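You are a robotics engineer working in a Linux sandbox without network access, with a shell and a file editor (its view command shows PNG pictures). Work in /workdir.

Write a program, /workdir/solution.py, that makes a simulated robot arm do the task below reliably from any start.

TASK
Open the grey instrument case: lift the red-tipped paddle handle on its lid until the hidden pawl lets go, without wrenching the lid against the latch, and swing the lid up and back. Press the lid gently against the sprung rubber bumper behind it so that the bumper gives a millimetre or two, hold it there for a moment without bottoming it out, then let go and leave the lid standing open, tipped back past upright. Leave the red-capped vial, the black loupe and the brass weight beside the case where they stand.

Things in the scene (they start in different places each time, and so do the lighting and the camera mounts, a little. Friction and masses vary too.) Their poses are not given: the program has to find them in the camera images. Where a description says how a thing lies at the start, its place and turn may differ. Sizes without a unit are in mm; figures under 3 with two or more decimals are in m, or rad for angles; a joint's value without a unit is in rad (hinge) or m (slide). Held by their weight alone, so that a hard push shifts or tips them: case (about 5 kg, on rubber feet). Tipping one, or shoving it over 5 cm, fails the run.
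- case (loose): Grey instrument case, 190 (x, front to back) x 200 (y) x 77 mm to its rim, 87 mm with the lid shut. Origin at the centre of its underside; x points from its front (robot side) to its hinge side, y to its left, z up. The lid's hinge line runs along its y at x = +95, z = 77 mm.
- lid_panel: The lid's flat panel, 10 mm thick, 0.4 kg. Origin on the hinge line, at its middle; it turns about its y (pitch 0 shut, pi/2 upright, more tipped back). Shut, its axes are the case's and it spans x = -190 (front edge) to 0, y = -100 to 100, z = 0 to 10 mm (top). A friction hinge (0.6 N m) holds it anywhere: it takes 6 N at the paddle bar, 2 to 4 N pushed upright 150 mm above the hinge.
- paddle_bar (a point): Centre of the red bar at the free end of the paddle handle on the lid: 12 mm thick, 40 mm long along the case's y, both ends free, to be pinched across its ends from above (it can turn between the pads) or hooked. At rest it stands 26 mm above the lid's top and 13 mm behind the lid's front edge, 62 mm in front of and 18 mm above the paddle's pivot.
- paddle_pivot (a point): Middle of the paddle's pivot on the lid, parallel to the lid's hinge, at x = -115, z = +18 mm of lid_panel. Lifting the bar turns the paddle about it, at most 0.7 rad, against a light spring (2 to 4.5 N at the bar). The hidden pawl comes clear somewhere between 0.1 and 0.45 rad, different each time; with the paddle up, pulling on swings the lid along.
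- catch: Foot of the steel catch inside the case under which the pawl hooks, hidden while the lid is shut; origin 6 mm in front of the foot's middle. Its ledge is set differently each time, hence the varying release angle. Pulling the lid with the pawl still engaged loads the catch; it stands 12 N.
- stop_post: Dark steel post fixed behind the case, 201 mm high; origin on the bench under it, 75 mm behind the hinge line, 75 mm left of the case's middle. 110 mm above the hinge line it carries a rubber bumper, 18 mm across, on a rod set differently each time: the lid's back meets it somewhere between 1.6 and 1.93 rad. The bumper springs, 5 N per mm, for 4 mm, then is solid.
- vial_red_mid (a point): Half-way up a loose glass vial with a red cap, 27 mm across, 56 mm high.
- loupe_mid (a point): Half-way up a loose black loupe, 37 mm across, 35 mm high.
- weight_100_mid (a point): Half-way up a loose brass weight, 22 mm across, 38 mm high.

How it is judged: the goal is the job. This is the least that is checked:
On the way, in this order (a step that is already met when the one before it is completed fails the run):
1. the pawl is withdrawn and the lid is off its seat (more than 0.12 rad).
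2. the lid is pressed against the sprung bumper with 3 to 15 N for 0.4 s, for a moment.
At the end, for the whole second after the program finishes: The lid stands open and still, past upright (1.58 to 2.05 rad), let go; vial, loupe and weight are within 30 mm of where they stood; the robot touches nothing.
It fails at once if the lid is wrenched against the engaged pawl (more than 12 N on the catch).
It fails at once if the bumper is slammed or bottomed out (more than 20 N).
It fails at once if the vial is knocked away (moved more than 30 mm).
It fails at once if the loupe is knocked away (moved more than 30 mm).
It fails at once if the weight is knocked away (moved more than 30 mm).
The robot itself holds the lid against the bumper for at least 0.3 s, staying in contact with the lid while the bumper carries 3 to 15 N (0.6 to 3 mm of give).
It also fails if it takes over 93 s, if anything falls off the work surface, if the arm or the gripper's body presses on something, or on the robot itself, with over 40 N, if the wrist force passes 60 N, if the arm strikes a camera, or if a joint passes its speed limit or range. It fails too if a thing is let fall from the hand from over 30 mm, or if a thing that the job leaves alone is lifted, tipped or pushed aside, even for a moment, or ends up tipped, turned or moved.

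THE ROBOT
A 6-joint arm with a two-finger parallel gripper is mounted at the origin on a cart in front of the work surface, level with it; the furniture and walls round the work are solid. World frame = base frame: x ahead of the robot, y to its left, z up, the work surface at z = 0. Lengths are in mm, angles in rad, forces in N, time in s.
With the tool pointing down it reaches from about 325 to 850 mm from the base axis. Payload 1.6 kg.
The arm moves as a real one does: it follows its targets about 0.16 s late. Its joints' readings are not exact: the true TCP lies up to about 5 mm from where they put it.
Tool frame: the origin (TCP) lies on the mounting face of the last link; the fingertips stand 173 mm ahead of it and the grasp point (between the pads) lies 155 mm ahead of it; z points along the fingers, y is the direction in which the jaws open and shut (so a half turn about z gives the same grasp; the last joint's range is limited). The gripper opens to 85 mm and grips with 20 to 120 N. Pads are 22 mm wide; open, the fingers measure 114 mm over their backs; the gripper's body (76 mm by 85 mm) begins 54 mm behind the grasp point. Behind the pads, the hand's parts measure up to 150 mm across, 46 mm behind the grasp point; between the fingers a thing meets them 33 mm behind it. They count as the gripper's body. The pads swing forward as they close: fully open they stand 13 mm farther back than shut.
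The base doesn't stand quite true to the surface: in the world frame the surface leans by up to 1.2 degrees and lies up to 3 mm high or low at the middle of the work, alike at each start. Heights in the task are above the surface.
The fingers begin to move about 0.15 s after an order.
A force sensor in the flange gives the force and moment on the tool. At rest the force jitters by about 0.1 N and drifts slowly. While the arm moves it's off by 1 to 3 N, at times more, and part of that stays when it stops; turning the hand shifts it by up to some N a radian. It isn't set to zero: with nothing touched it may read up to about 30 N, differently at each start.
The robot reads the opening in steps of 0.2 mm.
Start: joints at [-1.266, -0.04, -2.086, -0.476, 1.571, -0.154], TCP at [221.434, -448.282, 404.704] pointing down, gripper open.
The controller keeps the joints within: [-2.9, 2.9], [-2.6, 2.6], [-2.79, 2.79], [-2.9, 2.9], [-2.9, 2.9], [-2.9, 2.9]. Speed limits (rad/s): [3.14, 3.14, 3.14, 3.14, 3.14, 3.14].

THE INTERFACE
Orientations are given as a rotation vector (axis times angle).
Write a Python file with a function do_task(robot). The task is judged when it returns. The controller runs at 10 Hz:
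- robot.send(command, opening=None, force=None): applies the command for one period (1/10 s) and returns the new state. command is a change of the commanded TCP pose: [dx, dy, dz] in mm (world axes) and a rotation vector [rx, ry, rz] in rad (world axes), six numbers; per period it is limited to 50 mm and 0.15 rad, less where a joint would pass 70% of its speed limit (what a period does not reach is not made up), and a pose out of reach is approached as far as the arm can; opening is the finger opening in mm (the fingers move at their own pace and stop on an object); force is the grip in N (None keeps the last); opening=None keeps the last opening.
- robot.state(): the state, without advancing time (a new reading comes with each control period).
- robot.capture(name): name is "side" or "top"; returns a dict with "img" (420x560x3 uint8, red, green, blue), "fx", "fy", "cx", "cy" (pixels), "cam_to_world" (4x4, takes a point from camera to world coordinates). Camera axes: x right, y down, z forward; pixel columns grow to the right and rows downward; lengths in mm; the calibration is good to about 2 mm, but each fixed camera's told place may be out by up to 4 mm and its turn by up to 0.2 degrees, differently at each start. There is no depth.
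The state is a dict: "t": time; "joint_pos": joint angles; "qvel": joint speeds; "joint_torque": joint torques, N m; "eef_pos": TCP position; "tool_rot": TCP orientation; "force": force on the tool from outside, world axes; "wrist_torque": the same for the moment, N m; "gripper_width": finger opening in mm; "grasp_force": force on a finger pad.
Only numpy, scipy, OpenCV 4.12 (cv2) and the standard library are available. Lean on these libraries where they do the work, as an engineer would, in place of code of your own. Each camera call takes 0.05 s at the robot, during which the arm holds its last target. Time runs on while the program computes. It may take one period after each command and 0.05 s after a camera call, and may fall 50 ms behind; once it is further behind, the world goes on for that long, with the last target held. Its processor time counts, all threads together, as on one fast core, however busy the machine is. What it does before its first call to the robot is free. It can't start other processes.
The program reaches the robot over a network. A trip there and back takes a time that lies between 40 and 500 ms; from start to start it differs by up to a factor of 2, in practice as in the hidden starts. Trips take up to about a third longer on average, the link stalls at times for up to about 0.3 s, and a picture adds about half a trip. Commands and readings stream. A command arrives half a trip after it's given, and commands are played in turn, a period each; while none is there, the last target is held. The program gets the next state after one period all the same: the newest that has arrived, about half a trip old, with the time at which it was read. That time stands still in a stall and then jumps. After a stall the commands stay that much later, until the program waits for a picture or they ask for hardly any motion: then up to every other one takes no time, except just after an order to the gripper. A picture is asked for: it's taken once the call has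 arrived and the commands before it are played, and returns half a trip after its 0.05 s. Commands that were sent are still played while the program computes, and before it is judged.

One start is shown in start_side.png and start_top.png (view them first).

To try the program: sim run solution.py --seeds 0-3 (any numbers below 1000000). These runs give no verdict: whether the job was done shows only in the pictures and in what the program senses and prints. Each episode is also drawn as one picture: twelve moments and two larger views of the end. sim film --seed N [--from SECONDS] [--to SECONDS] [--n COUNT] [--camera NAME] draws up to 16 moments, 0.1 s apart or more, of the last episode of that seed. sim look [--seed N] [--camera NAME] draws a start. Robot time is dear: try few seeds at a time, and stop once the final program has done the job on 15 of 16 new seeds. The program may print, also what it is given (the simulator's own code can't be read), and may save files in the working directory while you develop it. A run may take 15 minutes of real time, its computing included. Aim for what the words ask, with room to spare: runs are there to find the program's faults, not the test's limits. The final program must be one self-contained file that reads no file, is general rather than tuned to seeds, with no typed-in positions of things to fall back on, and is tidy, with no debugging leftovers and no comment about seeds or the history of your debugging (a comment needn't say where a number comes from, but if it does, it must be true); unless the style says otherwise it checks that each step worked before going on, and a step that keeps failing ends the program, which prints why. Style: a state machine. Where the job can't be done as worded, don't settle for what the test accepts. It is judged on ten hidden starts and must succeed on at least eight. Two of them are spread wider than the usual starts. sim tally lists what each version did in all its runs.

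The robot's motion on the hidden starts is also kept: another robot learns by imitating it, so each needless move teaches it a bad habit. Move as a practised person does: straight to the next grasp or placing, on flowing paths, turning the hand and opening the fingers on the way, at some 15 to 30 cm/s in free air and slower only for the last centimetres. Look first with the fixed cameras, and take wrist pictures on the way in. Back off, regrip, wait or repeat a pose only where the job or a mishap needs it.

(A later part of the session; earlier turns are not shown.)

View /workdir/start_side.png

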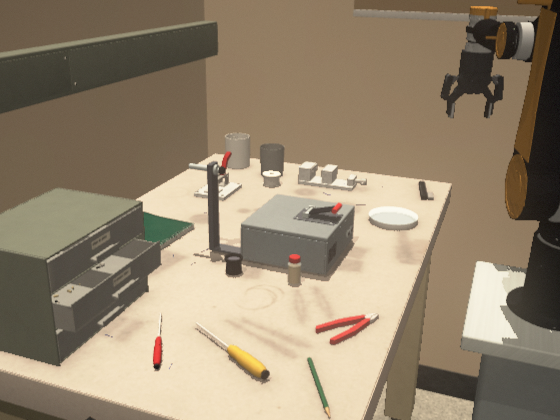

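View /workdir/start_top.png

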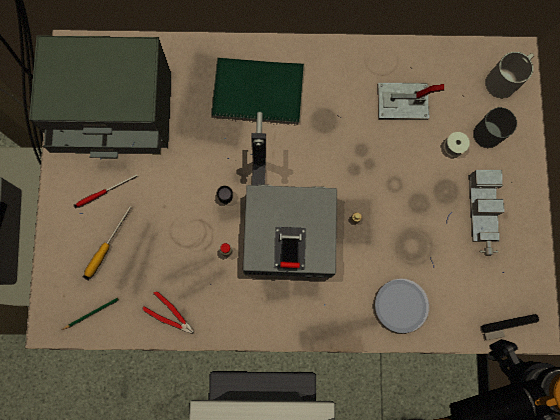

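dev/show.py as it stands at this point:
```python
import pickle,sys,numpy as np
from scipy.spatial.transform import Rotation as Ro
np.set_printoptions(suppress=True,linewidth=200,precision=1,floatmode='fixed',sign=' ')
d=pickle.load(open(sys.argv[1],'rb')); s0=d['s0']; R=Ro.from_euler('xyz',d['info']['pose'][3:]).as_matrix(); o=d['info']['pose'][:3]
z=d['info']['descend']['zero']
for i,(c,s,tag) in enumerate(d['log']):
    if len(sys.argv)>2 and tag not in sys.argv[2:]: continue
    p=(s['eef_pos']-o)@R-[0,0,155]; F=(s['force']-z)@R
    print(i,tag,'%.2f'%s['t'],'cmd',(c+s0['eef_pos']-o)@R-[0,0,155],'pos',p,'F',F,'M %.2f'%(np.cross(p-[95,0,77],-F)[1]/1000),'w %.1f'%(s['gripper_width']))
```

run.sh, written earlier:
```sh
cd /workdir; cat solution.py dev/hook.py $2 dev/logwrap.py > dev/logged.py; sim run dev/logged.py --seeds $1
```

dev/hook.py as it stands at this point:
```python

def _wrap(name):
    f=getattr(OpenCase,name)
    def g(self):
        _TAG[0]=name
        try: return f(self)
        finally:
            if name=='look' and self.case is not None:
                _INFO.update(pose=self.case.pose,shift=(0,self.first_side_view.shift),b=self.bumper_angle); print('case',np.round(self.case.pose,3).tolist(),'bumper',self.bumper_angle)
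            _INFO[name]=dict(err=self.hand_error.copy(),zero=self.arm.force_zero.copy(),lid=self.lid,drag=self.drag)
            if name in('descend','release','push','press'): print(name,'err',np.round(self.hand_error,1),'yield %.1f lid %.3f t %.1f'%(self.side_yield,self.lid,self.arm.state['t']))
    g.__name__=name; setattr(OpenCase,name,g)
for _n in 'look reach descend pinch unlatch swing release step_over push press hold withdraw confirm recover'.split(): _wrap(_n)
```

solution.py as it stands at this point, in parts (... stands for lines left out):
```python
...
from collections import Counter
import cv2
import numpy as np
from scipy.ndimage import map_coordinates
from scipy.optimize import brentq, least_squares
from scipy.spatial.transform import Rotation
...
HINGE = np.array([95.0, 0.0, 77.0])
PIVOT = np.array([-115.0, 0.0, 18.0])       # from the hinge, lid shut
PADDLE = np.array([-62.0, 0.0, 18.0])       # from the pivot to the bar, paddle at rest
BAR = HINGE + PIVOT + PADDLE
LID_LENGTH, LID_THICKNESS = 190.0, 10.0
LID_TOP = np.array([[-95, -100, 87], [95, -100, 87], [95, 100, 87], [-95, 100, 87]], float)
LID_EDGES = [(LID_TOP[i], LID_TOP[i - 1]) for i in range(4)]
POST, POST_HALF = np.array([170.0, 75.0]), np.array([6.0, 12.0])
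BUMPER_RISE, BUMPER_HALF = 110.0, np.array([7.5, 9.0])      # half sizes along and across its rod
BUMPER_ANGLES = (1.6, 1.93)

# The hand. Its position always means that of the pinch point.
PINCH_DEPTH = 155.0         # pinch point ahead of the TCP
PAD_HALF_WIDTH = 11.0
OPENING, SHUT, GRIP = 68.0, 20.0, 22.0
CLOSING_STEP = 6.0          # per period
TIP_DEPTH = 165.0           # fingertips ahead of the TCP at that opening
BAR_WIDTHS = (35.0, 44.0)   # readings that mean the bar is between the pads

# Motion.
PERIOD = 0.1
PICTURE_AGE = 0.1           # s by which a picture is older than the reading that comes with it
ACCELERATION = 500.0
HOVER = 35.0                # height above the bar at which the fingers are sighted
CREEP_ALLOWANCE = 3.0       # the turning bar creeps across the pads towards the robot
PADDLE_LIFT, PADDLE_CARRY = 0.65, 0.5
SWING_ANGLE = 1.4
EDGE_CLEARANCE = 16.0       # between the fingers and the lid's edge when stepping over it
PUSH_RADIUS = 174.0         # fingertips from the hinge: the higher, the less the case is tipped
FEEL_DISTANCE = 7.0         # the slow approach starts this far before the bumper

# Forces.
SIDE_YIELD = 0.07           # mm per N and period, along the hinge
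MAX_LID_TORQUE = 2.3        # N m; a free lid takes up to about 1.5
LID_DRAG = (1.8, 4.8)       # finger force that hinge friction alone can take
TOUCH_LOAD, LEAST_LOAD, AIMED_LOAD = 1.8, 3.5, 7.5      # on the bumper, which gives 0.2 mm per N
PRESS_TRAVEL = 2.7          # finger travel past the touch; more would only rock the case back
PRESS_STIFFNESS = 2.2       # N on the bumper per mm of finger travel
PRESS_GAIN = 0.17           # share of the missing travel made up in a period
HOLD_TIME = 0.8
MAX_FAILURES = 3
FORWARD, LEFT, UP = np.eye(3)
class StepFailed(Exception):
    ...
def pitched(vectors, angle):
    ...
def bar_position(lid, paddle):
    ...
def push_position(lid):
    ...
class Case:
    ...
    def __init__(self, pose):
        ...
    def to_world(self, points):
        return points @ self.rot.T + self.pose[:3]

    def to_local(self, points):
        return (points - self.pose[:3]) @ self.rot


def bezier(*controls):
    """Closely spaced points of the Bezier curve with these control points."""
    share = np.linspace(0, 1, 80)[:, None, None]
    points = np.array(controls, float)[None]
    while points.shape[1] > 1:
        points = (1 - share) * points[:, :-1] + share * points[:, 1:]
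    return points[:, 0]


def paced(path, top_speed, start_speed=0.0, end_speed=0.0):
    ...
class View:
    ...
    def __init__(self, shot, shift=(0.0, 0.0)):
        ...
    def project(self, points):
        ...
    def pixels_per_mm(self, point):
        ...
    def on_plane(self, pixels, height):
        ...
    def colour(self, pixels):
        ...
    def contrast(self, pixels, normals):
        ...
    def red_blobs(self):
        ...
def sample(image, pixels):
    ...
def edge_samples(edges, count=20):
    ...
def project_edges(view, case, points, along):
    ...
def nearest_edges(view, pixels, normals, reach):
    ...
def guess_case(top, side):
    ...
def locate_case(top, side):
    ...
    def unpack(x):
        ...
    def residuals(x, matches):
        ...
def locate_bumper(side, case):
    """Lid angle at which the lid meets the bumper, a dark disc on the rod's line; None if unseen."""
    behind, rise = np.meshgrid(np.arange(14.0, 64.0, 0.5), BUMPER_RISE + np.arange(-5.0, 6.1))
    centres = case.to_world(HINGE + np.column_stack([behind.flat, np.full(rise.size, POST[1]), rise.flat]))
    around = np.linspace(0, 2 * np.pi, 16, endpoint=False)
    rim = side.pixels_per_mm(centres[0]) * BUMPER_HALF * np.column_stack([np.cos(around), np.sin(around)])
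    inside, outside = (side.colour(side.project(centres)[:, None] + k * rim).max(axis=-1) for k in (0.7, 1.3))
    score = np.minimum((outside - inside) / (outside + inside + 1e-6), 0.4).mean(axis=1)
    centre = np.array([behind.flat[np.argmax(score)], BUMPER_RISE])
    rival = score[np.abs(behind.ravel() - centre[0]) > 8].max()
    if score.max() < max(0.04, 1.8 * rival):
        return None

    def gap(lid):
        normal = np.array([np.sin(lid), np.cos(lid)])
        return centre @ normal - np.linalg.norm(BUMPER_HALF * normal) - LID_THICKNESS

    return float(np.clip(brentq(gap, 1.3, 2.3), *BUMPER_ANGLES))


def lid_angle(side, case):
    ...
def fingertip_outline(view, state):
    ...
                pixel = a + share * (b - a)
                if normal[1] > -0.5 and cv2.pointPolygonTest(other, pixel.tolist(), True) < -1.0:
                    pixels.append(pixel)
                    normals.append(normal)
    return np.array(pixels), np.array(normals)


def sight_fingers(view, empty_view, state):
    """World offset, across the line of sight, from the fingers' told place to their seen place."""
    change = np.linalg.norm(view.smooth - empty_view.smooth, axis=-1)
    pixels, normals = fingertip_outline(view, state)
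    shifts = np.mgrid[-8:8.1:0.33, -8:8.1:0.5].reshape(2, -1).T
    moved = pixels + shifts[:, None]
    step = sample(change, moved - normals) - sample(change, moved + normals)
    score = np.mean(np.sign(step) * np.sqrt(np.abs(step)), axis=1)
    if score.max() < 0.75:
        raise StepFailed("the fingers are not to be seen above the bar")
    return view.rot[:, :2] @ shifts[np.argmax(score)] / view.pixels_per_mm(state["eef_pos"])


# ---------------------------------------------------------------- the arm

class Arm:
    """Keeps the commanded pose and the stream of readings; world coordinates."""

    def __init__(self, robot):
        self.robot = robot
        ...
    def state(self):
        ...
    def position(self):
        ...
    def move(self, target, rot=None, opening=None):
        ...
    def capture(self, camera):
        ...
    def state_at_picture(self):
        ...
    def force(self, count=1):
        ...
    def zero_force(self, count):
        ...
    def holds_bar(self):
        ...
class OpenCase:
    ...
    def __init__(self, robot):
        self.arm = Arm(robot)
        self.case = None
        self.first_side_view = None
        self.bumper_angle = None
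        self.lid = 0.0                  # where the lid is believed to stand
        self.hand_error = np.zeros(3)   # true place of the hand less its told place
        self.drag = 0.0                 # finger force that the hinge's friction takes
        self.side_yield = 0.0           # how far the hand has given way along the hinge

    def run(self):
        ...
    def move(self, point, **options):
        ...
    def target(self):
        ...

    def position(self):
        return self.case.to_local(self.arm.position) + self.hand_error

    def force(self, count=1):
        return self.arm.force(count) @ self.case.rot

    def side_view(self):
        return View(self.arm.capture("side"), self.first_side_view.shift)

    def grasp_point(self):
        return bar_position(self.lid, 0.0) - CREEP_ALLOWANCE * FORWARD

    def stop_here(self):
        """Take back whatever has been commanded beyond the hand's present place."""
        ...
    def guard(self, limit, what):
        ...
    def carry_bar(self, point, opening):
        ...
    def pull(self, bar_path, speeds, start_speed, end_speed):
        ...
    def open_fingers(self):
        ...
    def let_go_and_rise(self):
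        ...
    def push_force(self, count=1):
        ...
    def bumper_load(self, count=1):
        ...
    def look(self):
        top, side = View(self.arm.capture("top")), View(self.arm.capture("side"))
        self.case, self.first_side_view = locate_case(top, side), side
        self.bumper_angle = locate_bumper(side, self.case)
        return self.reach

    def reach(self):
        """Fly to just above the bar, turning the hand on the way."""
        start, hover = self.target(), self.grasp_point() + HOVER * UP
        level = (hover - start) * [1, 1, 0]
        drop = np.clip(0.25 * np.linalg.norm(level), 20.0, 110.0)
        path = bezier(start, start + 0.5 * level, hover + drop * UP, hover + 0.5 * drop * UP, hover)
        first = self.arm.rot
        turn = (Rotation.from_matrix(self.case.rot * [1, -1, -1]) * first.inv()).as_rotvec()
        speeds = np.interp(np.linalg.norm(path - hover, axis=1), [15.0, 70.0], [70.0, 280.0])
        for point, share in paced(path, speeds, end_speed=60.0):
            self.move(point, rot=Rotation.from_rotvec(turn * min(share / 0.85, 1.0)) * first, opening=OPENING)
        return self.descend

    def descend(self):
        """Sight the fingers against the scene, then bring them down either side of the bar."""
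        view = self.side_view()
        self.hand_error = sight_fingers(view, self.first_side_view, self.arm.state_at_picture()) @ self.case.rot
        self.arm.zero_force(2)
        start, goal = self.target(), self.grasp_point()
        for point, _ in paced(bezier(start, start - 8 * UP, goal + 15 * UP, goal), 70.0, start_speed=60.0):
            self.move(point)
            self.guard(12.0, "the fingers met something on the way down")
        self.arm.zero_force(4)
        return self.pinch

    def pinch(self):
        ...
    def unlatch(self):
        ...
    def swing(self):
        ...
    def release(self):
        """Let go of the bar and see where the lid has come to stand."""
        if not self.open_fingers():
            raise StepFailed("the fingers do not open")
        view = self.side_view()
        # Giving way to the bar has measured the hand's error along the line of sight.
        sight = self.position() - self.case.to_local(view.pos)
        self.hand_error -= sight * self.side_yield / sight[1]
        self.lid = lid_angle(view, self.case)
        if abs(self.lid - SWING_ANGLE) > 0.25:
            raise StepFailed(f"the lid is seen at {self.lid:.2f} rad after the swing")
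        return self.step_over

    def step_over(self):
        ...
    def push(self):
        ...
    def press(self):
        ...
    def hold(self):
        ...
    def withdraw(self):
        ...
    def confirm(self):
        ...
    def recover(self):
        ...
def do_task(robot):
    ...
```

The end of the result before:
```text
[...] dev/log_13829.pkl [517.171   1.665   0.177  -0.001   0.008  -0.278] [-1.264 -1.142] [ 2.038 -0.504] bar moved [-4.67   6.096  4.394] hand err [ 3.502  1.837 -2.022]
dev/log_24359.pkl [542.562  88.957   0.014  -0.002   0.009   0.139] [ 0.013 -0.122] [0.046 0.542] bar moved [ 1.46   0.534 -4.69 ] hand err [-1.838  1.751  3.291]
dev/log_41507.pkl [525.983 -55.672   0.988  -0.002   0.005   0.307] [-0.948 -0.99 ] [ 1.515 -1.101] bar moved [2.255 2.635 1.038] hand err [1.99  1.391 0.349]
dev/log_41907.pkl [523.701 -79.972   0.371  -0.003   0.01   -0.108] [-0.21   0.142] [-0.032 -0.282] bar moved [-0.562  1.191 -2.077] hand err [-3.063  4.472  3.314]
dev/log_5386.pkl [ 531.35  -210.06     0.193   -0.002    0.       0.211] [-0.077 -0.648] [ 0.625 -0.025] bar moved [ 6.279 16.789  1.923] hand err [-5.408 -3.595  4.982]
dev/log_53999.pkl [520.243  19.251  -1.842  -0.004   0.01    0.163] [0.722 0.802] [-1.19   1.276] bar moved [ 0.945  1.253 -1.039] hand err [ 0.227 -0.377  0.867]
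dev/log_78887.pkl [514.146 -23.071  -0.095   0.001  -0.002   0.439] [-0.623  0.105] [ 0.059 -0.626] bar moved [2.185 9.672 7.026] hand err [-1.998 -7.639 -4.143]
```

```bash
cd /workdir; python3 - <<'E'
import pickle,glob
from solution import *
np.set_printoptions(suppress=True,precision=2,linewidth=200)
T=[]
for f in sorted(glob.glob('dev/log_*')):
    d=pickle.load(open(f,'rb'));K=[d['caps'][i][2] for i in (0,1)];V=[View(k) for k in K]; old=Case(d['info']['pose'])
    _,px=guess_case(*V)
    tags=[t for _,s,t in d['log']]; s=d['log'][tags.index('swing')-4][1]
    s0=d['log'][tags.index('unlatch')][1]
    told=old.to_local(s['eef_pos']+Rotation.from_rotvec(s['tool_rot']).apply([0,0,155]))
    w=old.to_world(np.array([-82,told[1],113.]))
    print(f,'top ray',V[0].on_plane(px[0],113.),'old',old.to_world(BAR),'grasped',w,'old top shift',px[0]-V[0].project(old.to_world(BAR)),'side',d['info']['shift'][1], K[0]['cam_to_world'][:3,3],K[0]['cx'],K[0]['fx'])
    c=locate_case(*V)
    if '5386' in f or '13829' in f:
      for v,k in zip(V,K):
        p=np.round(v.project(c.to_world(np.array([30,0,100.])))).astype(int)-75
        im=cv2.resize(k['img'][p[1]:p[1]+150,p[0]:p[0]+150,::-1],None,fx=5,fy=5,interpolation=cv2.INTER_CUBIC)
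        for q in v.project(c.to_world(np.vstack([edge_samples(LID_EDGES,8)[0],BAR,[170,75,201]]))): cv2.circle(im,tuple(np.round((q-p+.5)*5-.5).astype(int).tolist()),2,(0,255,0),-1)
        T.append(im)
cv2.imwrite('dev/z.png',np.vstack([np.hstack(T[:2]),np.hstack(T[2:])]))
E
```

View /workdir/dev/z.png

```text
dev/log_13829.pkl top ray [441.85  27.01 113.  ] old [442.07  16.91 109.44] grasped [442.1   17.   109.44] old top shift [-4.72  0.08] side [ 2.02 -1.09] [ 303.98   11.28 1399.24] 268.80108418444945 602.4592301283534
dev/log_24359.pkl top ray [462.68  77.72 113.  ] old [461.07  77.27 118.49] grasped [461.43  74.63 118.51] old top shift [-0.07 -0.47] side [-0.85  2.56] [ 320.41    6.97 1376.03] 268.80108418444945 602.4592301283534
dev/log_41507.pkl top ray [451.21 -79.26 113.  ] old [446.95 -83.26 113.43] grasped [447.13 -83.85 113.43] old top shift [-1.96 -1.91] side [ 0.32 -1.41] [ 323.62  -10.28 1402.85] 268.80108418444945 602.4592301283534
dev/log_41907.pkl top ray [442.96 -72.99 113.  ] old [443.77 -72.11 116.23] grasped [443.42 -75.27 116.25] old top shift [0.31 0.6 ] side [-0.14  0.61] [ 293.71  -25.23 1373.15] 268.80108418444945 602.4592301283534
dev/log_5386.pkl top ray [ 452.43 -225.95  113.  ] old [ 448.67 -244.81  111.46] grasped [ 447.21 -238.22  111.4 ] old top shift [-8.75 -1.85] side [-3.52  1.39] [ 304.71  -17.98 1399.65] 268.80108418444945 602.4592301283534
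dev/log_53999.pkl top ray [438.18   3.83 113.  ] old [439.71   5.16 113.06] grasped [439.48   6.57 113.06] old top shift [0.69 0.65] side [-1.92  1.72] [ 286.71    1.55 1394.94] 268.80108418444945 602.4592301283534
dev/log_78887.pkl top ray [439.58 -56.12 113.  ] old [441.9  -67.86 105.71] grasped [440.11 -64.02 105.71] old top shift [-5.19  1.  ] side [-1.17 -2.06] [ 299.57    6.92 1411.01] 268.80108418444945 602.4592301283534
```

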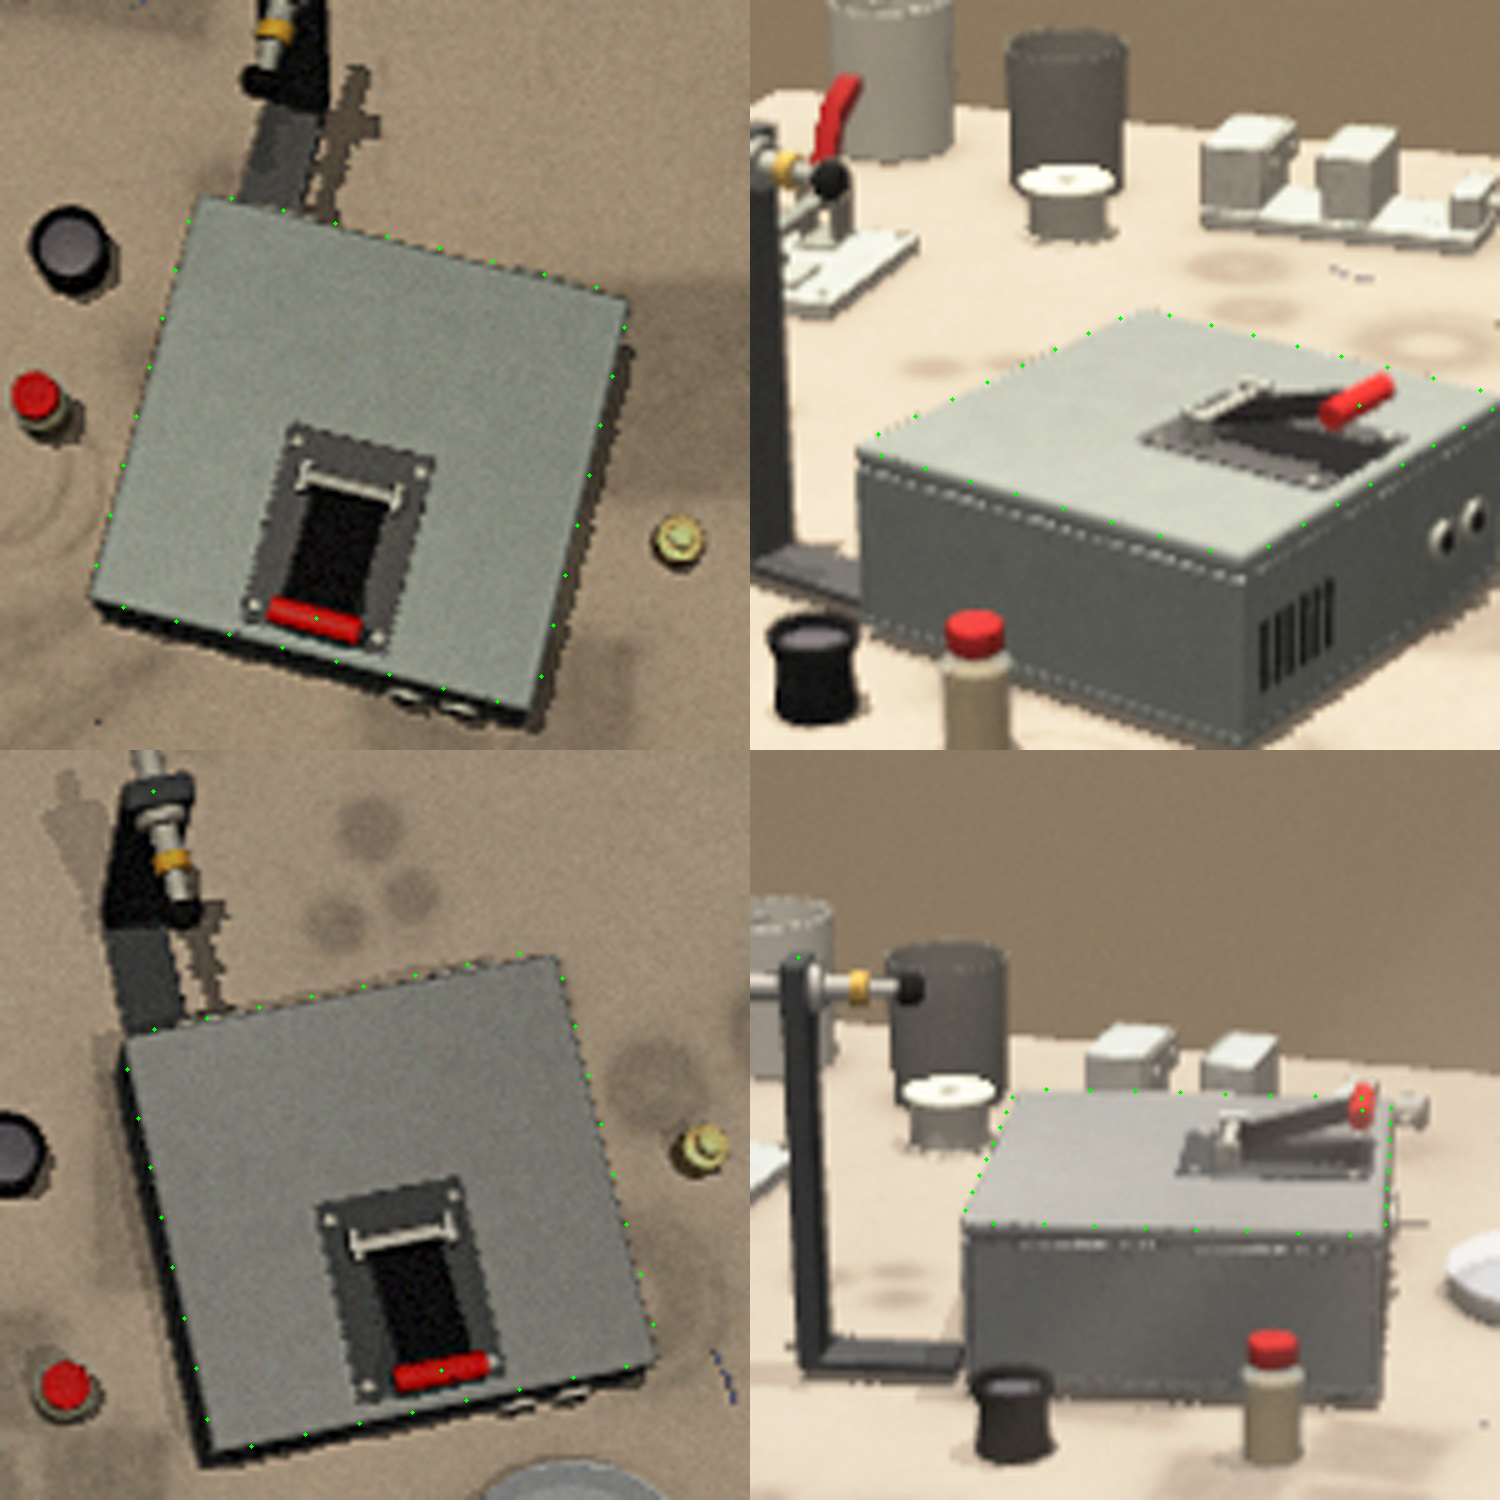

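```bash
cd /workdir; python3 - <<'E'
import pickle,glob
from solution import *
T=[]
for f in sorted(glob.glob('dev/log_*'))[:4]:
    d=pickle.load(open(f,'rb')); n,i,k,s=d['caps'][-2]; n,i,k,s=d['caps'][2]; v=View(k,d['info']['shift'][1]); R=Rotation.from_rotvec(s['tool_rot'])
    P=s['eef_pos']+[0,0,7]+R.apply([[0,0,-z] for z in range(0,160,20)]); q=v.project(P); p=np.round(q[4]).astype(int)-[45,45]; p=np.maximum(p,0)
    im=cv2.resize(k['img'][p[1]:p[1]+90,p[0]:p[0]+90,::-1],None,fx=5,fy=5,interpolation=cv2.INTER_CUBIC)
    for a in q: cv2.circle(im,tuple(np.round((a-p+.5)*5).astype(int).tolist()),2,(0,255,0),-1)
    T.append(im)
cv2.imwrite('dev/z.png',np.hstack(T))
E
```

View /workdir/dev/z.png

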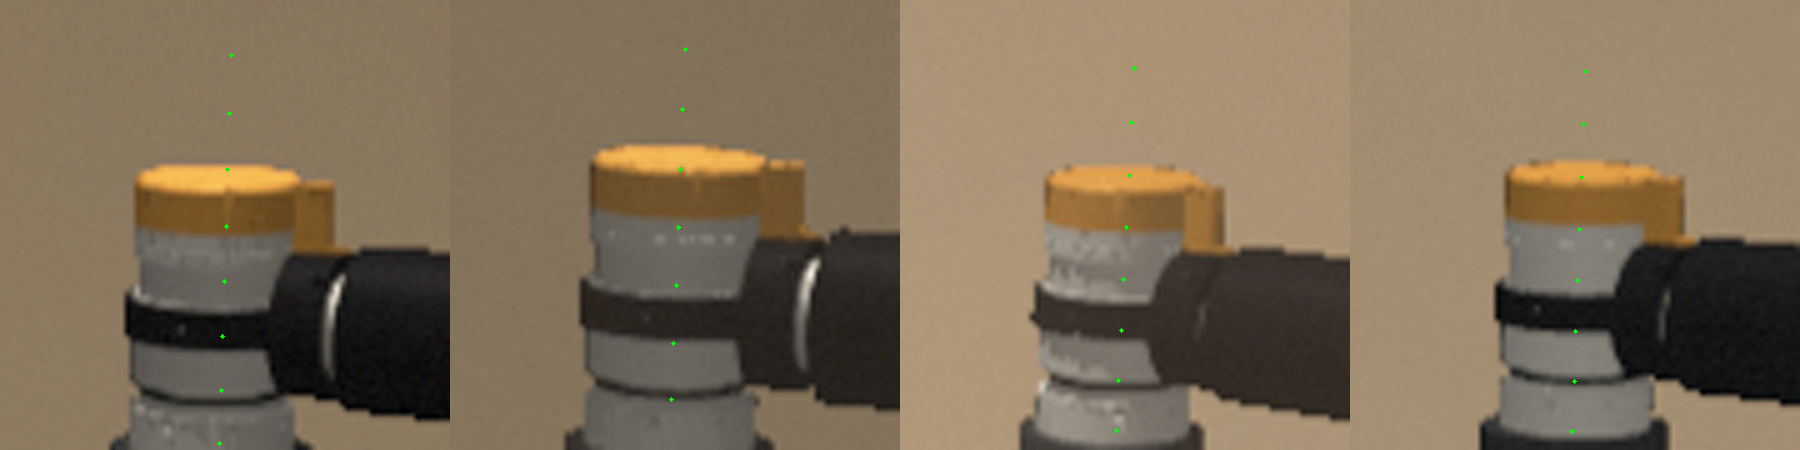

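```bash
cd /workdir; python3 - <<'E'
s=open('solution.py').read()
def rep(a,b):
    global s
    assert s.count(a)==1,a
    s=s.replace(a,b)
a=s.index("def sight_fingers"); b=s.index("# ---------------------------------------------------------------- the arm")
s=s[:a]+'''def outline_offset(view, image, pixels, normals, place):
    """World offset, across the line of sight, that lays an outline round a bright patch; None if none does."""
    shifts = np.mgrid[-10:10.1:0.5, -10:10.1:0.5].reshape(2, -1).T
    moved = pixels + shifts[:, None]
    step = sample(image, moved - normals) - sample(image, moved + normals)
    score = np.mean(np.sign(step) * np.sqrt(np.abs(step)), axis=1)
    if score.max() < 0.75:
        return None
    return view.rot[:, :2] @ shifts[np.argmax(score)] / view.pixels_per_mm(place)


def sight_fingers(side, empty_side, state):
    """Offset from the fingers' told place to where the side camera sees them."""
    change = np.linalg.norm(side.smooth - empty_side.smooth, axis=-1)
    return outline_offset(side, change, *fingertip_outline(side, state), state["eef_pos"])


def sight_wrist(top, state):
    """Offset from the told place of the wrist's orange cap to where the top camera sees it."""
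    centre = state["eef_pos"] - Rotation.from_rotvec(state["tool_rot"]).apply(CAP_DEPTH * UP)
    normals = unit_circle(32)
    pixels = top.project(centre) + CAP_RADIUS * top.pixels_per_mm(centre) * normals
    return outline_offset(top, top.smooth[..., 0] - top.smooth[..., 2], pixels, normals, centre)


'''+s[b:]
rep('''    around = np.linspace(0, 2 * np.pi, 16, endpoint=False)
    rim = side.pixels_per_mm(centres[0]) * BUMPER_HALF * np.column_stack([np.cos(around), np.sin(around)])
''','''    rim = side.pixels_per_mm(centres[0]) * BUMPER_HALF * unit_circle(16)
''')
rep('''def bezier(''','''def unit_circle(count):
    around = np.linspace(0, 2 * np.pi, count, endpoint=False)
    return np.column_stack([np.cos(around), np.sin(around)])


def bezier(''')
rep("BAR_WIDTHS =","CAP_DEPTH, CAP_RADIUS = 100.0, 29.0     # orange disc on the tool's axis, behind the TCP\nBAR_WIDTHS =")
rep("68.0, 20.0, 22.0","70.0, 20.0, 22.0")
rep("TIP_DEPTH = 165.0","TIP_DEPTH = 164.5")
rep("CLOSING_STEP = 6.0","CLOSING_STEP = 8.0")
rep("        self.first_side_view = None\n","        self.first_views = {}\n")
rep('''    def side_view(self):
        return View(self.arm.capture("side"), self.first_side_view.shift)
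''','''    def view(self, camera):
        return View(self.arm.capture(camera), self.first_views[camera].shift)

    def amend_hand_error(self, sideways):
        """Add what the side camera cannot see: an error along its line of sight, given by its y part."""
        sight = self.position() - self.case.to_local(self.first_views["side"].pos)
        self.hand_error = self.hand_error + sight * sideways / sight[1]
''')
rep('''        self.case, self.first_side_view = locate_case(top, side), side
''','''        self.case = locate_case(top, side)
        self.first_views = {"top": top, "side": side}
''')
rep('''        """Sight the fingers against the scene, then bring them down either side of the bar."""
        view = self.side_view()
        self.hand_error = sight_fingers(view, self.first_side_view, self.arm.state_at_picture()) @ self.case.rot
        self.arm.zero_force(2)
''','''        """Bring the fingers down either side of the bar."""
''')
rep('''        return self.descend

''','''        return self.sight_hand

    def sight_hand(self):
        """See where the hand truly is relative to the case, which cancels camera and joint errors."""
        wrist = sight_wrist(self.view("top"), self.arm.state_at_picture())
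        fingers = sight_fingers(self.view("side"), self.first_views["side"], self.arm.state_at_picture())
        if fingers is None:
            raise StepFailed("the fingers are not to be seen above the bar")
        self.hand_error = fingers @ self.case.rot
        if wrist is not None:
            self.amend_hand_error((wrist @ self.case.rot)[1] - self.hand_error[1])
        self.arm.zero_force(2)
        return self.descend

''')
rep('''        view = self.side_view()
        # Giving way to the bar has measured the hand's error along the line of sight.
        sight = self.position() - self.case.to_local(view.pos)
        self.hand_error -= sight * self.side_yield / sight[1]
        self.lid = lid_angle(view, self.case)
''','''        self.amend_hand_error(-self.side_yield)
        self.lid = lid_angle(self.view("side"), self.case)
''')
s=s.replace("self.side_view()",'self.view("side")')
rep('''        for point, _ in paced(bezier(start, start - 8 * UP, goal + 15 * UP, goal), 70.0, start_speed=60.0):''','''        for point, _ in paced(bezier(start, goal + 0.7 * HOVER * UP, goal), 70.0, start_speed=40.0):''')
rep("end_speed=60.0","end_speed=40.0")
rep("height above the bar at which the fingers are sighted","height above the bar at which the hand is sighted")
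open('solution.py','w').write(s)
E
sed -i "s/self.first_side_view.shift/self.first_views['side'].shift/; s/(0,self/(self.first_views['top'].shift,self/; s/reach descend/reach sight_hand descend/" dev/hook.py
cat >> dev/hook.py <<'E'
_oo=outline_offset
def outline_offset(*a):
    r=_oo(*a); print('  offset',None if r is None else np.round(r,1)); return r
E
mkdir -p dev/old; mv dev/log_* dev/old; for s in 101 103 105; do sh dev/run.sh $s | grep -v -E "drawn|^1 run"; done;  python3 dev/plot.py $(ls -tr dev/log_*); python3 dev/show.py dev/log_5386.pkl | sed -n 14,44p
```

```text
seed 101: ran (16.31 s)
  peaks (forces smoothed over 0.04 s; joint_speed as a share of its limit): {'wrist_N': 20.46, 'joint_speed': 0.22}
  printed:
    case [514.146, -23.071, -0.095, 0.001, -0.002, 0.439] bumper 1.858992321700037
      offset [ 0.1  2.5 -0. ]
      offset [ 0.3 -0.6  1.9]
    descend err [0.5 2.2 2.8] yield 0.0 lid 0.000 t 3.6
    release err [ 0.5 -0.1  2.2] yield 2.3 lid 1.390 t 7.8
    push err [ 0.5 -0.1  2.2] yield 2.3 lid 1.819 t 10.4
    press err [ 0.5 -0.1  2.2] yield 2.3 lid 1.882 t 13.2
    Held the lid on the bumper with about 4.8 N.
    Done: the lid stands open at about 1.86 rad.
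    /workdir/dev/log_78887.pkl
seed 103: ran (16.49 s)
  peaks (forces smoothed over 0.04 s; joint_speed as a share of its limit): {'wrist_N': 16.33, 'joint_speed': 0.21}
  printed:
    case [531.35, -210.06, 0.193, -0.002, 0.0, 0.211] bumper 1.6294935835999946
      offset [-0.8 10.7 -0.1]
      offset [ 4.1  1.9 -1. ]
    descend err [ 4.2 10.6  1.9] yield 0.0 lid 0.000 t 3.2
    release err [ 4.1 11.4  2.1] yield -0.8 lid 1.390 t 7.5
    push err [ 4.1 11.4  2.1] yield -0.8 lid 1.589 t 9.7
    press err [ 4.1 11.4  2.1] yield -0.8 lid 1.674 t 13.3
    Held the lid on the bumper with about 5.4 N.
    Done: the lid stands open at about 1.66 rad.
    /workdir/dev/log_5386.pkl
seed 105: ran (16.27 s)
  peaks (forces smoothed over 0.04 s; joint_speed as a share of its limit): {'wrist_N': 13.6, 'joint_speed': 0.23}
  printed:
    case [517.171, 1.665, 0.177, -0.001, 0.008, -0.278] bumper 1.6695487973042593
      offset [0.2 5.7 0. ]
      offset [3.5 1.3 0. ]
    descend err [0.9 5.6 1.5] yield 0.0 lid 0.000 t 3.9
    release err [-1.2  8.1  2.3] yield -2.5 lid 1.320 t 8.2
    push err [-1.2  8.1  2.3] yield -2.5 lid 1.629 t 10.7
    press err [-1.2  8.1  2.3] yield -2.5 lid 1.685 t 13.2
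    Held the lid on the bumper with about 5.9 N.
    Done: the lid stands open at about 1.62 rad.
    /workdir/dev/log_13829.pkl
dev/log_78887.pkl Munl 1.32 Msw 1.49 Fy 12.3 Fmax 20.2 maxgap 0.41 drag 2.9 hold 6.0 npress 28 s_end 4.7
dev/log_5386.pkl Munl 1.42 Msw 1.51 Fy 10.4 Fmax 15.8 maxgap 0.50 drag 3.2 hold 6.6 npress 36 s_end 8.6
dev/log_13829.pkl Munl 1.41 Msw 1.47 Fy 3.3 Fmax 13.7 maxgap 0.43 drag 3.9 hold 7.5 npress 25 s_end 3.8
13 reach 1.74 cmd [-97.4  -7.7 193.7] pos [-144.1  -38.1  224.6] F [-0.0 -0.8  0.7] M -0.16 w 69.9
14 reach 1.84 cmd [-89.3  -2.7 180.3] pos [-122.2  -24.2  215.0] F [ 1.2 -1.5  1.8] M -0.57 w 69.9
15 reach 1.94 cmd [-86.2  -0.8 169.2] pos [-105.2  -13.3  203.3] F [-0.7  0.1  1.1] M -0.13 w 69.9
16 reach 2.04 cmd [-85.3  -0.2 161.3] pos [-93.8  -5.9 190.5] F [ 1.0 -0.9  0.2] M -0.15 w 69.9
17 reach 2.14 cmd [-85.0  -0.0 154.2] pos [-87.7  -1.9 178.6] F [ 0.8 -1.1  0.2] M -0.12 w 69.9
18 reach 2.24 cmd [-85.0   0.0 148.0] pos [-85.0  -0.1 169.1] F [ 0.4 -0.4 -0.3] M 0.02 w 69.9
19 descend 2.74 cmd [-86.5  -3.7 142.7] pos [-84.7  -0.9 150.0] F [ 0.0 -0.3 -0.4] M 0.07 w 69.9
20 descend 2.84 cmd [-87.7  -6.9 136.0] pos [-84.6  -1.0 149.6] F [ 0.2 -0.8  0.3] M -0.07 w 69.9
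21 descend 2.94 cmd [-88.6  -8.9 128.8] pos [-84.1  -1.6 146.5] F [-0.3 -0.1  0.1] M 0.01 w 69.9
22 descend 3.04 cmd [-89.0 -10.1 121.3] pos [-85.3  -4.6 140.7] F [-0.2  0.2 -0.1] M 0.03 w 69.9
23 descend 3.14 cmd [-89.2 -10.6 114.0] pos [-86.9  -7.7 133.9] F [ 0.1 -0.2 -0.5] M 0.07 w 69.9
24 descend 3.24 cmd [-89.2 -10.6 111.1] pos [-88.3 -10.2 126.7] F [ 0.5  0.2  0.2] M -0.06 w 69.9
25 pinch 3.34 cmd [-89.2 -10.6 111.1] pos [-88.7 -11.0 119.5] F [-0.3 -1.0 -0.8] M 0.16 w 69.9
26 pinch 3.44 cmd [-89.2 -10.7 111.1] pos [-88.8 -11.2 114.9] F [-0.2 -0.2 -0.4] M 0.08 w 69.9
27 pinch 3.54 cmd [-89.2 -10.7 111.1] pos [-88.7 -11.2 113.4] F [ 0.0 -0.5 -0.2] M 0.03 w 64.2
28 pinch 3.64 cmd [-89.2 -10.7 111.1] pos [-88.7 -11.3 113.1] F [ 0.4 -0.4  0.2] M -0.05 w 56.1
29 pinch 3.74 cmd [-89.2 -10.8 111.1] pos [-88.6 -11.3 113.0] F [-0.1 -0.6  0.1] M -0.01 w 48.1
30 pinch 3.84 cmd [-89.2 -10.8 111.1] pos [-88.6 -11.1 112.7] F [-10.9  10.4   9.1] M -1.28 w 40.2
31 unlatch 3.94 cmd [-88.5 -10.1 113.4] pos [-88.4 -10.5 112.6] F [-7.7  7.3 11.7] M -1.87 w 39.3
32 unlatch 4.04 cmd [-87.3  -9.6 116.8] pos [-88.2 -10.3 112.6] F [-8.1  6.1 11.0] M -1.72 w 39.3
33 unlatch 4.14 cmd [-85.9  -9.1 120.1] pos [-88.2 -10.1 113.0] F [-0.5 -0.2  2.7] M -0.48 w 39.3
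34 unlatch 4.24 cmd [-84.3  -9.1 123.3] pos [-87.9 -10.4 114.8] F [ 4.1 -3.4 -5.2] M 0.80 w 39.3
35 unlatch 4.34 cmd [-82.5  -9.4 126.5] pos [-86.6 -10.1 118.0] F [ 4.5 -5.1 -7.9] M 1.25 w 39.3
36 unlatch 4.44 cmd [-80.6  -9.7 129.5] pos [-85.2  -9.9 121.1] F [ 3.8 -5.0 -7.8] M 1.24 w 39.3
37 unlatch 4.54 cmd [-78.5 -10.1 132.4] pos [-83.8 -10.0 124.0] F [ 1.3 -4.5 -8.3] M 1.42 w 39.3
38 unlatch 4.64 cmd [-76.2 -10.4 135.2] pos [-81.9 -10.2 127.2] F [-1.2 -2.0 -6.2] M 1.16 w 39.3
39 unlatch 4.74 cmd [-73.8 -10.5 137.9] pos [-79.7 -10.3 130.6] F [-3.6 -0.0 -5.1] M 1.09 w 39.3
40 unlatch 4.84 cmd [-71.2 -10.5 140.4] pos [-77.3 -10.5 133.9] F [-5.6  1.9 -3.5] M 0.93 w 39.3
41 unlatch 4.94 cmd [-68.5 -10.4 142.8] pos [-74.8 -10.5 136.8] F [-6.5  2.4 -4.8] M 1.20 w 39.3
42 unlatch 5.04 cmd [-65.7 -10.2 145.0] pos [-72.3 -10.6 139.4] F [-6.7  1.7 -3.4] M 0.99 w 39.3
43 swing 5.14 cmd [-64.4 -10.1 147.7] pos [-69.7 -10.6 141.9] F [-6.9  1.3 -4.2] M 1.14 w 39.3
```

```bash
cd /workdir; sed -i 's/^FEEL_DISTANCE = 7.0/FEEL_DISTANCE = 6.0/' solution.py; sed -n 1,62p solution.py; sed -n '/- the arm/,$p' solution.py; awk 'length>115' solution.py; python3 -m pyflakes solution.py
```

```text
"""Open the instrument case and press its lid gently against the bumper.

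The hand points down throughout. It pinches the paddle's bar, lifts the paddle past the pawl's
release and swings the lid nearly upright. It then steps over the lid's edge and pushes the
lid's inner face on to the bumper under force control. Units: mm, rad, N, s.
"""
from collections import Counter

import cv2
import numpy as np
from scipy.ndimage import map_coordinates
from scipy.optimize import brentq, least_squares
from scipy.spatial.transform import Rotation

# The case, in its own frame.
HINGE = np.array([95.0, 0.0, 77.0])
PIVOT = np.array([-115.0, 0.0, 18.0])       # from the hinge, lid shut
PADDLE = np.array([-62.0, 0.0, 18.0])       # from the pivot to the bar, paddle at rest
BAR = HINGE + PIVOT + PADDLE
LID_LENGTH, LID_THICKNESS = 190.0, 10.0
LID_TOP = np.array([[-95, -100, 87], [95, -100, 87], [95, 100, 87], [-95, 100, 87]], float)
LID_EDGES = [(LID_TOP[i], LID_TOP[i - 1]) for i in range(4)]
POST, POST_HALF = np.array([170.0, 75.0]), np.array([6.0, 12.0])
BUMPER_RISE, BUMPER_HALF = 110.0, np.array([7.5, 9.0])      # half sizes along and across its rod
BUMPER_ANGLES = (1.6, 1.93)

# The hand. Its position always means that of the pinch point.
PINCH_DEPTH = 155.0         # pinch point ahead of the TCP
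PAD_HALF_WIDTH = 11.0
OPENING, SHUT, GRIP = 70.0, 20.0, 22.0
CLOSING_STEP = 8.0          # per period
TIP_DEPTH = 164.5           # fingertips ahead of the TCP at that opening
CAP_DEPTH, CAP_RADIUS = 100.0, 29.0     # orange disc on the tool's axis, behind the TCP
BAR_WIDTHS = (35.0, 44.0)   # readings that mean the bar is between the pads

# Motion.
PERIOD = 0.1
PICTURE_AGE = 0.1           # s by which a picture is older than the reading that comes with it
ACCELERATION = 500.0
HOVER = 35.0                # height above the bar at which the hand is sighted
CREEP_ALLOWANCE = 3.0       # the turning bar creeps across the pads towards the robot
PADDLE_LIFT, PADDLE_CARRY = 0.65, 0.5
SWING_ANGLE = 1.4
EDGE_CLEARANCE = 16.0       # between the fingers and the lid's edge when stepping over it
PUSH_RADIUS = 174.0         # fingertips from the hinge: the higher, the less the case is tipped
FEEL_DISTANCE = 6.0         # the slow approach starts this far before the bumper

# Forces.
SIDE_YIELD = 0.07           # mm per N and period, along the hinge
MAX_LID_TORQUE = 2.3        # N m; a free lid takes up to about 1.5
LID_DRAG = (1.8, 4.8)       # finger force that hinge friction alone can take
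TOUCH_LOAD, LEAST_LOAD, AIMED_LOAD = 1.8, 3.5, 7.5      # on the bumper, which gives 0.2 mm per N
PRESS_TRAVEL = 2.7          # finger travel past the touch; more would only rock the case back
PRESS_STIFFNESS = 2.2       # N on the bumper per mm of finger travel
PRESS_GAIN = 0.17           # share of the missing travel made up in a period
HOLD_TIME = 0.8
MAX_FAILURES = 3

FORWARD, LEFT, UP = np.eye(3)


class StepFailed(Exception):
# ---------------------------------------------------------------- the arm

class Arm:
    """Keeps the commanded pose and the stream of readings; world coordinates."""

    def __init__(self, robot):
        self.robot = robot
        self.readings = [robot.state()]
        self.rot = Rotation.from_rotvec(self.state["tool_rot"])
        self.target = self.position
        self.force_zero = self.state["force"]
        self.fresh = True

    @property
    def state(self):
        return self.readings[-1]

    @property
    def position(self):
        return self.state["eef_pos"] + Rotation.from_rotvec(self.state["tool_rot"]).apply(PINCH_DEPTH * UP)

    def move(self, target, rot=None, opening=None):
        """Command a pose for one period."""
        rot = self.rot if rot is None else rot
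        shift = target - rot.apply(PINCH_DEPTH * UP) - (self.target - self.rot.apply(PINCH_DEPTH * UP))
        turn = (rot * self.rot.inv()).as_rotvec()
        self.target, self.rot = target, rot
        state = self.robot.send([*shift, *turn], opening=opening, force=None if opening is None else GRIP)
        self.fresh = state["t"] > self.state["t"]
        if self.fresh:
            self.readings.append(state)

    def capture(self, camera):
        shot = self.robot.capture(camera)
        self.readings.append(self.robot.state())
        return shot

    def state_at_picture(self):
        """The state when the picture just returned was taken, a little before the latest reading."""
        before, after = self.readings[-2:]
        share = PICTURE_AGE / max(after["t"] - before["t"], PICTURE_AGE)
        return {**after, "eef_pos": after["eef_pos"] + share * (before["eef_pos"] - after["eef_pos"])}

    def force(self, count=1):
        """Median outside force over the latest readings."""
        return np.median([state["force"] for state in self.readings[-count:]], axis=0) - self.force_zero

    def zero_force(self, count):
        self.force_zero = self.force_zero + self.force(count)

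    def holds_bar(self):
        return BAR_WIDTHS[0] < self.state["gripper_width"] < BAR_WIDTHS[1] and self.state["grasp_force"] > 5


# ---------------------------------------------------------------- the job

class OpenCase:
    """State machine: each state is a method that returns the next state. Paths are in the case frame."""

    def __init__(self, robot):
        self.arm = Arm(robot)
        self.case = None
        self.first_views = {}
        self.bumper_angle = None
        self.lid = 0.0                  # where the lid is believed to stand
        self.hand_error = np.zeros(3)   # true place of the hand less its told place
        self.drag = 0.0                 # finger force that the hinge's friction takes
        self.side_yield = 0.0           # how far the hand has given way along the hinge

    def run(self):
        failures = Counter()
        state = self.look
        while state is not None:
            try:
                state = state()
            except StepFailed as failure:
                print(f"{state.__name__}: {failure}")
                failures[state.__name__] += 1
                if failures[state.__name__] >= MAX_FAILURES:
                    print(f"Giving up: {state.__name__} failed {MAX_FAILURES} times.")
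                    if self.case is not None:
                        self.let_go_and_rise()
                    return
                state = self.look if self.case is None else self.recover

    # Helpers in the case frame.

    def move(self, point, **options):
        self.arm.move(self.case.to_world(point - self.hand_error), **options)

    def target(self):
        return self.case.to_local(self.arm.target) + self.hand_error

    def position(self):
        return self.case.to_local(self.arm.position) + self.hand_error

    def force(self, count=1):
        return self.arm.force(count) @ self.case.rot

    def view(self, camera):
        return View(self.arm.capture(camera), self.first_views[camera].shift)

    def amend_hand_error(self, sideways):
        """Add what the side camera cannot see: an error along its line of sight, given by its y part."""
        sight = self.position() - self.case.to_local(self.first_views["side"].pos)
        self.hand_error = self.hand_error + sight * sideways / sight[1]

    def grasp_point(self):
        return bar_position(self.lid, 0.0) - CREEP_ALLOWANCE * FORWARD

    def stop_here(self):
        """Take back whatever has been commanded beyond the hand's present place."""
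        for point in np.linspace(self.target(), self.position(), 3)[1:]:
            self.move(point)

    def guard(self, limit, what):
        if np.linalg.norm(self.force(3)) > limit:
            self.stop_here()
            raise StepFailed(what)

    def carry_bar(self, point, opening):
        """One period with the bar in hand, giving way to any force along the hinge."""
        if self.arm.fresh:
            self.side_yield += np.clip(SIDE_YIELD * self.force()[1], -1.0, 1.0)
        self.move(point + self.side_yield * LEFT, opening=opening)

    def pull(self, bar_path, speeds, start_speed, end_speed):
        """Lead the bar along a path, checking the grip and the load on the lid."""
        for bar, _ in paced(bar_path, speeds, start_speed, end_speed):
            self.carry_bar(bar - CREEP_ALLOWANCE * FORWARD, SHUT)
            if not self.arm.holds_bar():
                raise StepFailed("the bar slipped out of the fingers")
            if np.cross(self.position() - HINGE, -self.force(3))[1] / 1000 > MAX_LID_TORQUE:
                self.stop_here()
                raise StepFailed("the lid does not come along")

    def open_fingers(self):
        for _ in range(15):
            self.arm.move(self.arm.target, opening=OPENING)
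            if self.arm.state["gripper_width"] > BAR_WIDTHS[1]:
                return True
        return False

    def let_go_and_rise(self):
        self.open_fingers()
        start = self.target()
        for point, _ in paced(bezier(start, start + 70 * UP), 150.0):
            self.move(point)

    def push_force(self, count=1):
        """Force of the fingers on the lid, square to it."""
        return -self.force(count) @ pitched(UP, self.lid)

    def bumper_load(self, count=1):
        return (self.push_force(count) - self.drag) * PUSH_RADIUS * np.sin(self.lid) / BUMPER_RISE

    # States.

    def look(self):
        top, side = View(self.arm.capture("top")), View(self.arm.capture("side"))
        self.case = locate_case(top, side)
        self.first_views = {"top": top, "side": side}
        self.bumper_angle = locate_bumper(side, self.case)
        return self.reach

    def reach(self):
        """Fly to just above the bar, turning the hand on the way."""
        start, hover = self.target(), self.grasp_point() + HOVER * UP
        level = (hover - start) * [1, 1, 0]
        drop = np.clip(0.25 * np.linalg.norm(level), 20.0, 110.0)
        path = bezier(start, start + 0.5 * level, hover + drop * UP, hover + 0.5 * drop * UP, hover)
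        first = self.arm.rot
        turn = (Rotation.from_matrix(self.case.rot * [1, -1, -1]) * first.inv()).as_rotvec()
        speeds = np.interp(np.linalg.norm(path - hover, axis=1), [15.0, 70.0], [70.0, 280.0])
        for point, share in paced(path, speeds, end_speed=40.0):
            self.move(point, rot=Rotation.from_rotvec(turn * min(share / 0.85, 1.0)) * first, opening=OPENING)
        return self.sight_hand

    def sight_hand(self):
        """See where the hand truly is relative to the case, which cancels camera and joint errors."""
        wrist = sight_wrist(self.view("top"), self.arm.state_at_picture())
        fingers = sight_fingers(self.view("side"), self.first_views["side"], self.arm.state_at_picture())
        if fingers is None:
            raise StepFailed("the fingers are not to be seen above the bar")
        self.hand_error = fingers @ self.case.rot
        if wrist is not None:
            self.amend_hand_error((wrist @ self.case.rot)[1] - self.hand_error[1])
        self.arm.zero_force(2)
        return self.descend

    def descend(self):
        """Bring the fingers down either side of the bar."""
        start, goal = self.target(), self.grasp_point()
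        for point, _ in paced(bezier(start, goal + 0.7 * HOVER * UP, goal), 70.0, start_speed=40.0):
            self.move(point)
            self.guard(12.0, "the fingers met something on the way down")
        self.arm.zero_force(4)
        return self.pinch

    def pinch(self):
        """Close gradually, since one finger meets the bar before the other."""
        self.side_yield = 0.0
        for step in range(1, 21):
            self.carry_bar(self.grasp_point(), max(OPENING - CLOSING_STEP * step, SHUT))
            if self.arm.holds_bar():
                return self.unlatch
        raise StepFailed(f"the fingers stopped at {self.arm.state['gripper_width']:.0f} mm, not on the bar")

    def unlatch(self):
        """Turn the paddle about its pivot, well past the latest release of the pawl."""
        path = [bar_position(self.lid, paddle) for paddle in np.linspace(0.0, PADDLE_LIFT, 40)]
        self.pull(np.array(path), 35.0, 0.0, 30.0)
        return self.swing

    def swing(self):
        """Carry the lid up by the bar, slowly until it is off its seat."""
        turned = np.linspace(0.0, SWING_ANGLE - self.lid, 120)
        paddles = np.interp(turned, [0.05, 0.7], [PADDLE_LIFT, PADDLE_CARRY])
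        path = [bar_position(self.lid + angle, paddle) for angle, paddle in zip(turned, paddles)]
        self.pull(np.array(path), np.interp(turned, [0.03, 0.3], [30.0, 160.0]), 30.0, 0.0)
        return self.release

    def release(self):
        """Let go of the bar and see where the lid has come to stand."""
        if not self.open_fingers():
            raise StepFailed("the fingers do not open")
        self.amend_hand_error(-self.side_yield)
        self.lid = lid_angle(self.view("side"), self.case)
        if abs(self.lid - SWING_ANGLE) > 0.25:
            raise StepFailed(f"the lid is seen at {self.lid:.2f} rad after the swing")
        return self.step_over

    def step_over(self):
        """Loop over the lid's edge to the front of its inner face."""
        start = self.target()
        edge = HINGE + pitched(-LID_LENGTH * FORWARD, self.lid)
        near = push_position(self.lid)
        near[0] = edge[0] - PAD_HALF_WIDTH - EDGE_CLEARANCE
        crest = (edge + start) / 2
        crest[2] = max(HINGE[2] + LID_LENGTH + 25.0, start[2])
        outer = np.array([near[0] - 7.0, 0.0, near[2] + 16.0])
        rise = crest[2] - start[2]
        path = np.vstack([
            bezier(start, start + 0.7 * rise * UP, crest + 0.7 * (start - crest) * FORWARD, crest),
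            bezier(crest, crest + 0.8 * (outer - crest) * FORWARD, outer + 20 * UP, outer)[1:],
            bezier(outer, outer - 12 * UP, near - 6 * FORWARD, near)[1:]])
        for point, _ in paced(path, np.interp(np.arange(len(path)), [100, 180], [170.0, 70.0]), end_speed=70.0):
            self.move(point)
            self.guard(15.0, "the fingers caught on the lid")
        self.arm.zero_force(7)
        return self.push

    def push(self):
        """Push the lid back to just short of the bumper."""
        stop = max(self.bumper_angle or BUMPER_ANGLES[0], self.lid) - FEEL_DISTANCE / PUSH_RADIUS
        start, goal = self.target(), push_position(stop)
        third = np.linalg.norm(goal - start) / 3
        path = bezier(start, start + third * FORWARD, goal - third * pitched(UP, stop), goal)
        left = np.linalg.norm(path - goal, axis=1)
        for point, _ in paced(path, np.interp(left, [0.0, 25.0], [20.0, 90.0]), 70.0, 15.0):
            self.move(point)
            self.guard(14.0, "the lid stopped short of the bumper")
        self.lid = stop
        return self.press

    def press(self):
        """Feel for the bumper and load it: the load shows as a rise over the hinge's friction."""
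        last_angle = (self.bumper_angle or BUMPER_ANGLES[1]) + 0.1
        drags = [self.push_force(5)] * 4
        untouched_at = self.position()
        for _ in range(200):
            if self.arm.fresh:
                self.drag = np.clip(np.median(drags[-12:]), *LID_DRAG)
                load = self.bumper_load()
                if load < TOUCH_LOAD:
                    untouched_at = self.position()
                    drags.append(self.push_force())
                travel = (self.position() - untouched_at) @ pitched(UP, self.lid)
                missing = min(PRESS_TRAVEL - travel, (AIMED_LOAD - load) / PRESS_STIFFNESS)
                if missing < 0.3:
                    if self.bumper_load(3) > LEAST_LOAD:
                        return self.hold
                    drags.append(self.push_force())
                    missing = 1.0
                self.lid += PRESS_GAIN * missing / PUSH_RADIUS
            if self.lid > last_angle:
                break
            self.move(push_position(self.lid))
        raise StepFailed("the bumper does not push back")

    def hold(self):
        for _ in range(round(HOLD_TIME / PERIOD)):
            self.move(push_position(self.lid))
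        load = self.bumper_load(5)
        if load < LEAST_LOAD - 0.5:
            raise StepFailed(f"the load on the bumper fell to {load:.1f} N")
        print(f"Held the lid on the bumper with about {load:.1f} N.")
        return self.withdraw

    def withdraw(self):
        start = self.target()
        away = -pitched(UP, self.lid)
        path = bezier(start, start + 25 * away, start + 45 * away + 45 * UP)
        for point, _ in paced(path, np.interp(np.arange(len(path)), [3, 25], [30.0, 160.0])):
            self.move(point)
        return self.confirm

    def confirm(self):
        angle = lid_angle(self.view("side"), self.case)
        if angle < 1.52:
            raise StepFailed(f"the lid stands at {angle:.2f} rad, short of upright")
        print(f"Done: the lid stands open at about {angle:.2f} rad.")
        return None

    def recover(self):
        """After a mishap: let go, see where the lid stands and take the job up from there."""
        self.let_go_and_rise()
        self.lid = lid_angle(self.view("side"), self.case)
        if self.lid < 0.05:
            self.lid = 0.0
        return self.step_over if self.lid > 1.15 else self.reach


def do_task(robot):
    OpenCase(robot).run()
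```

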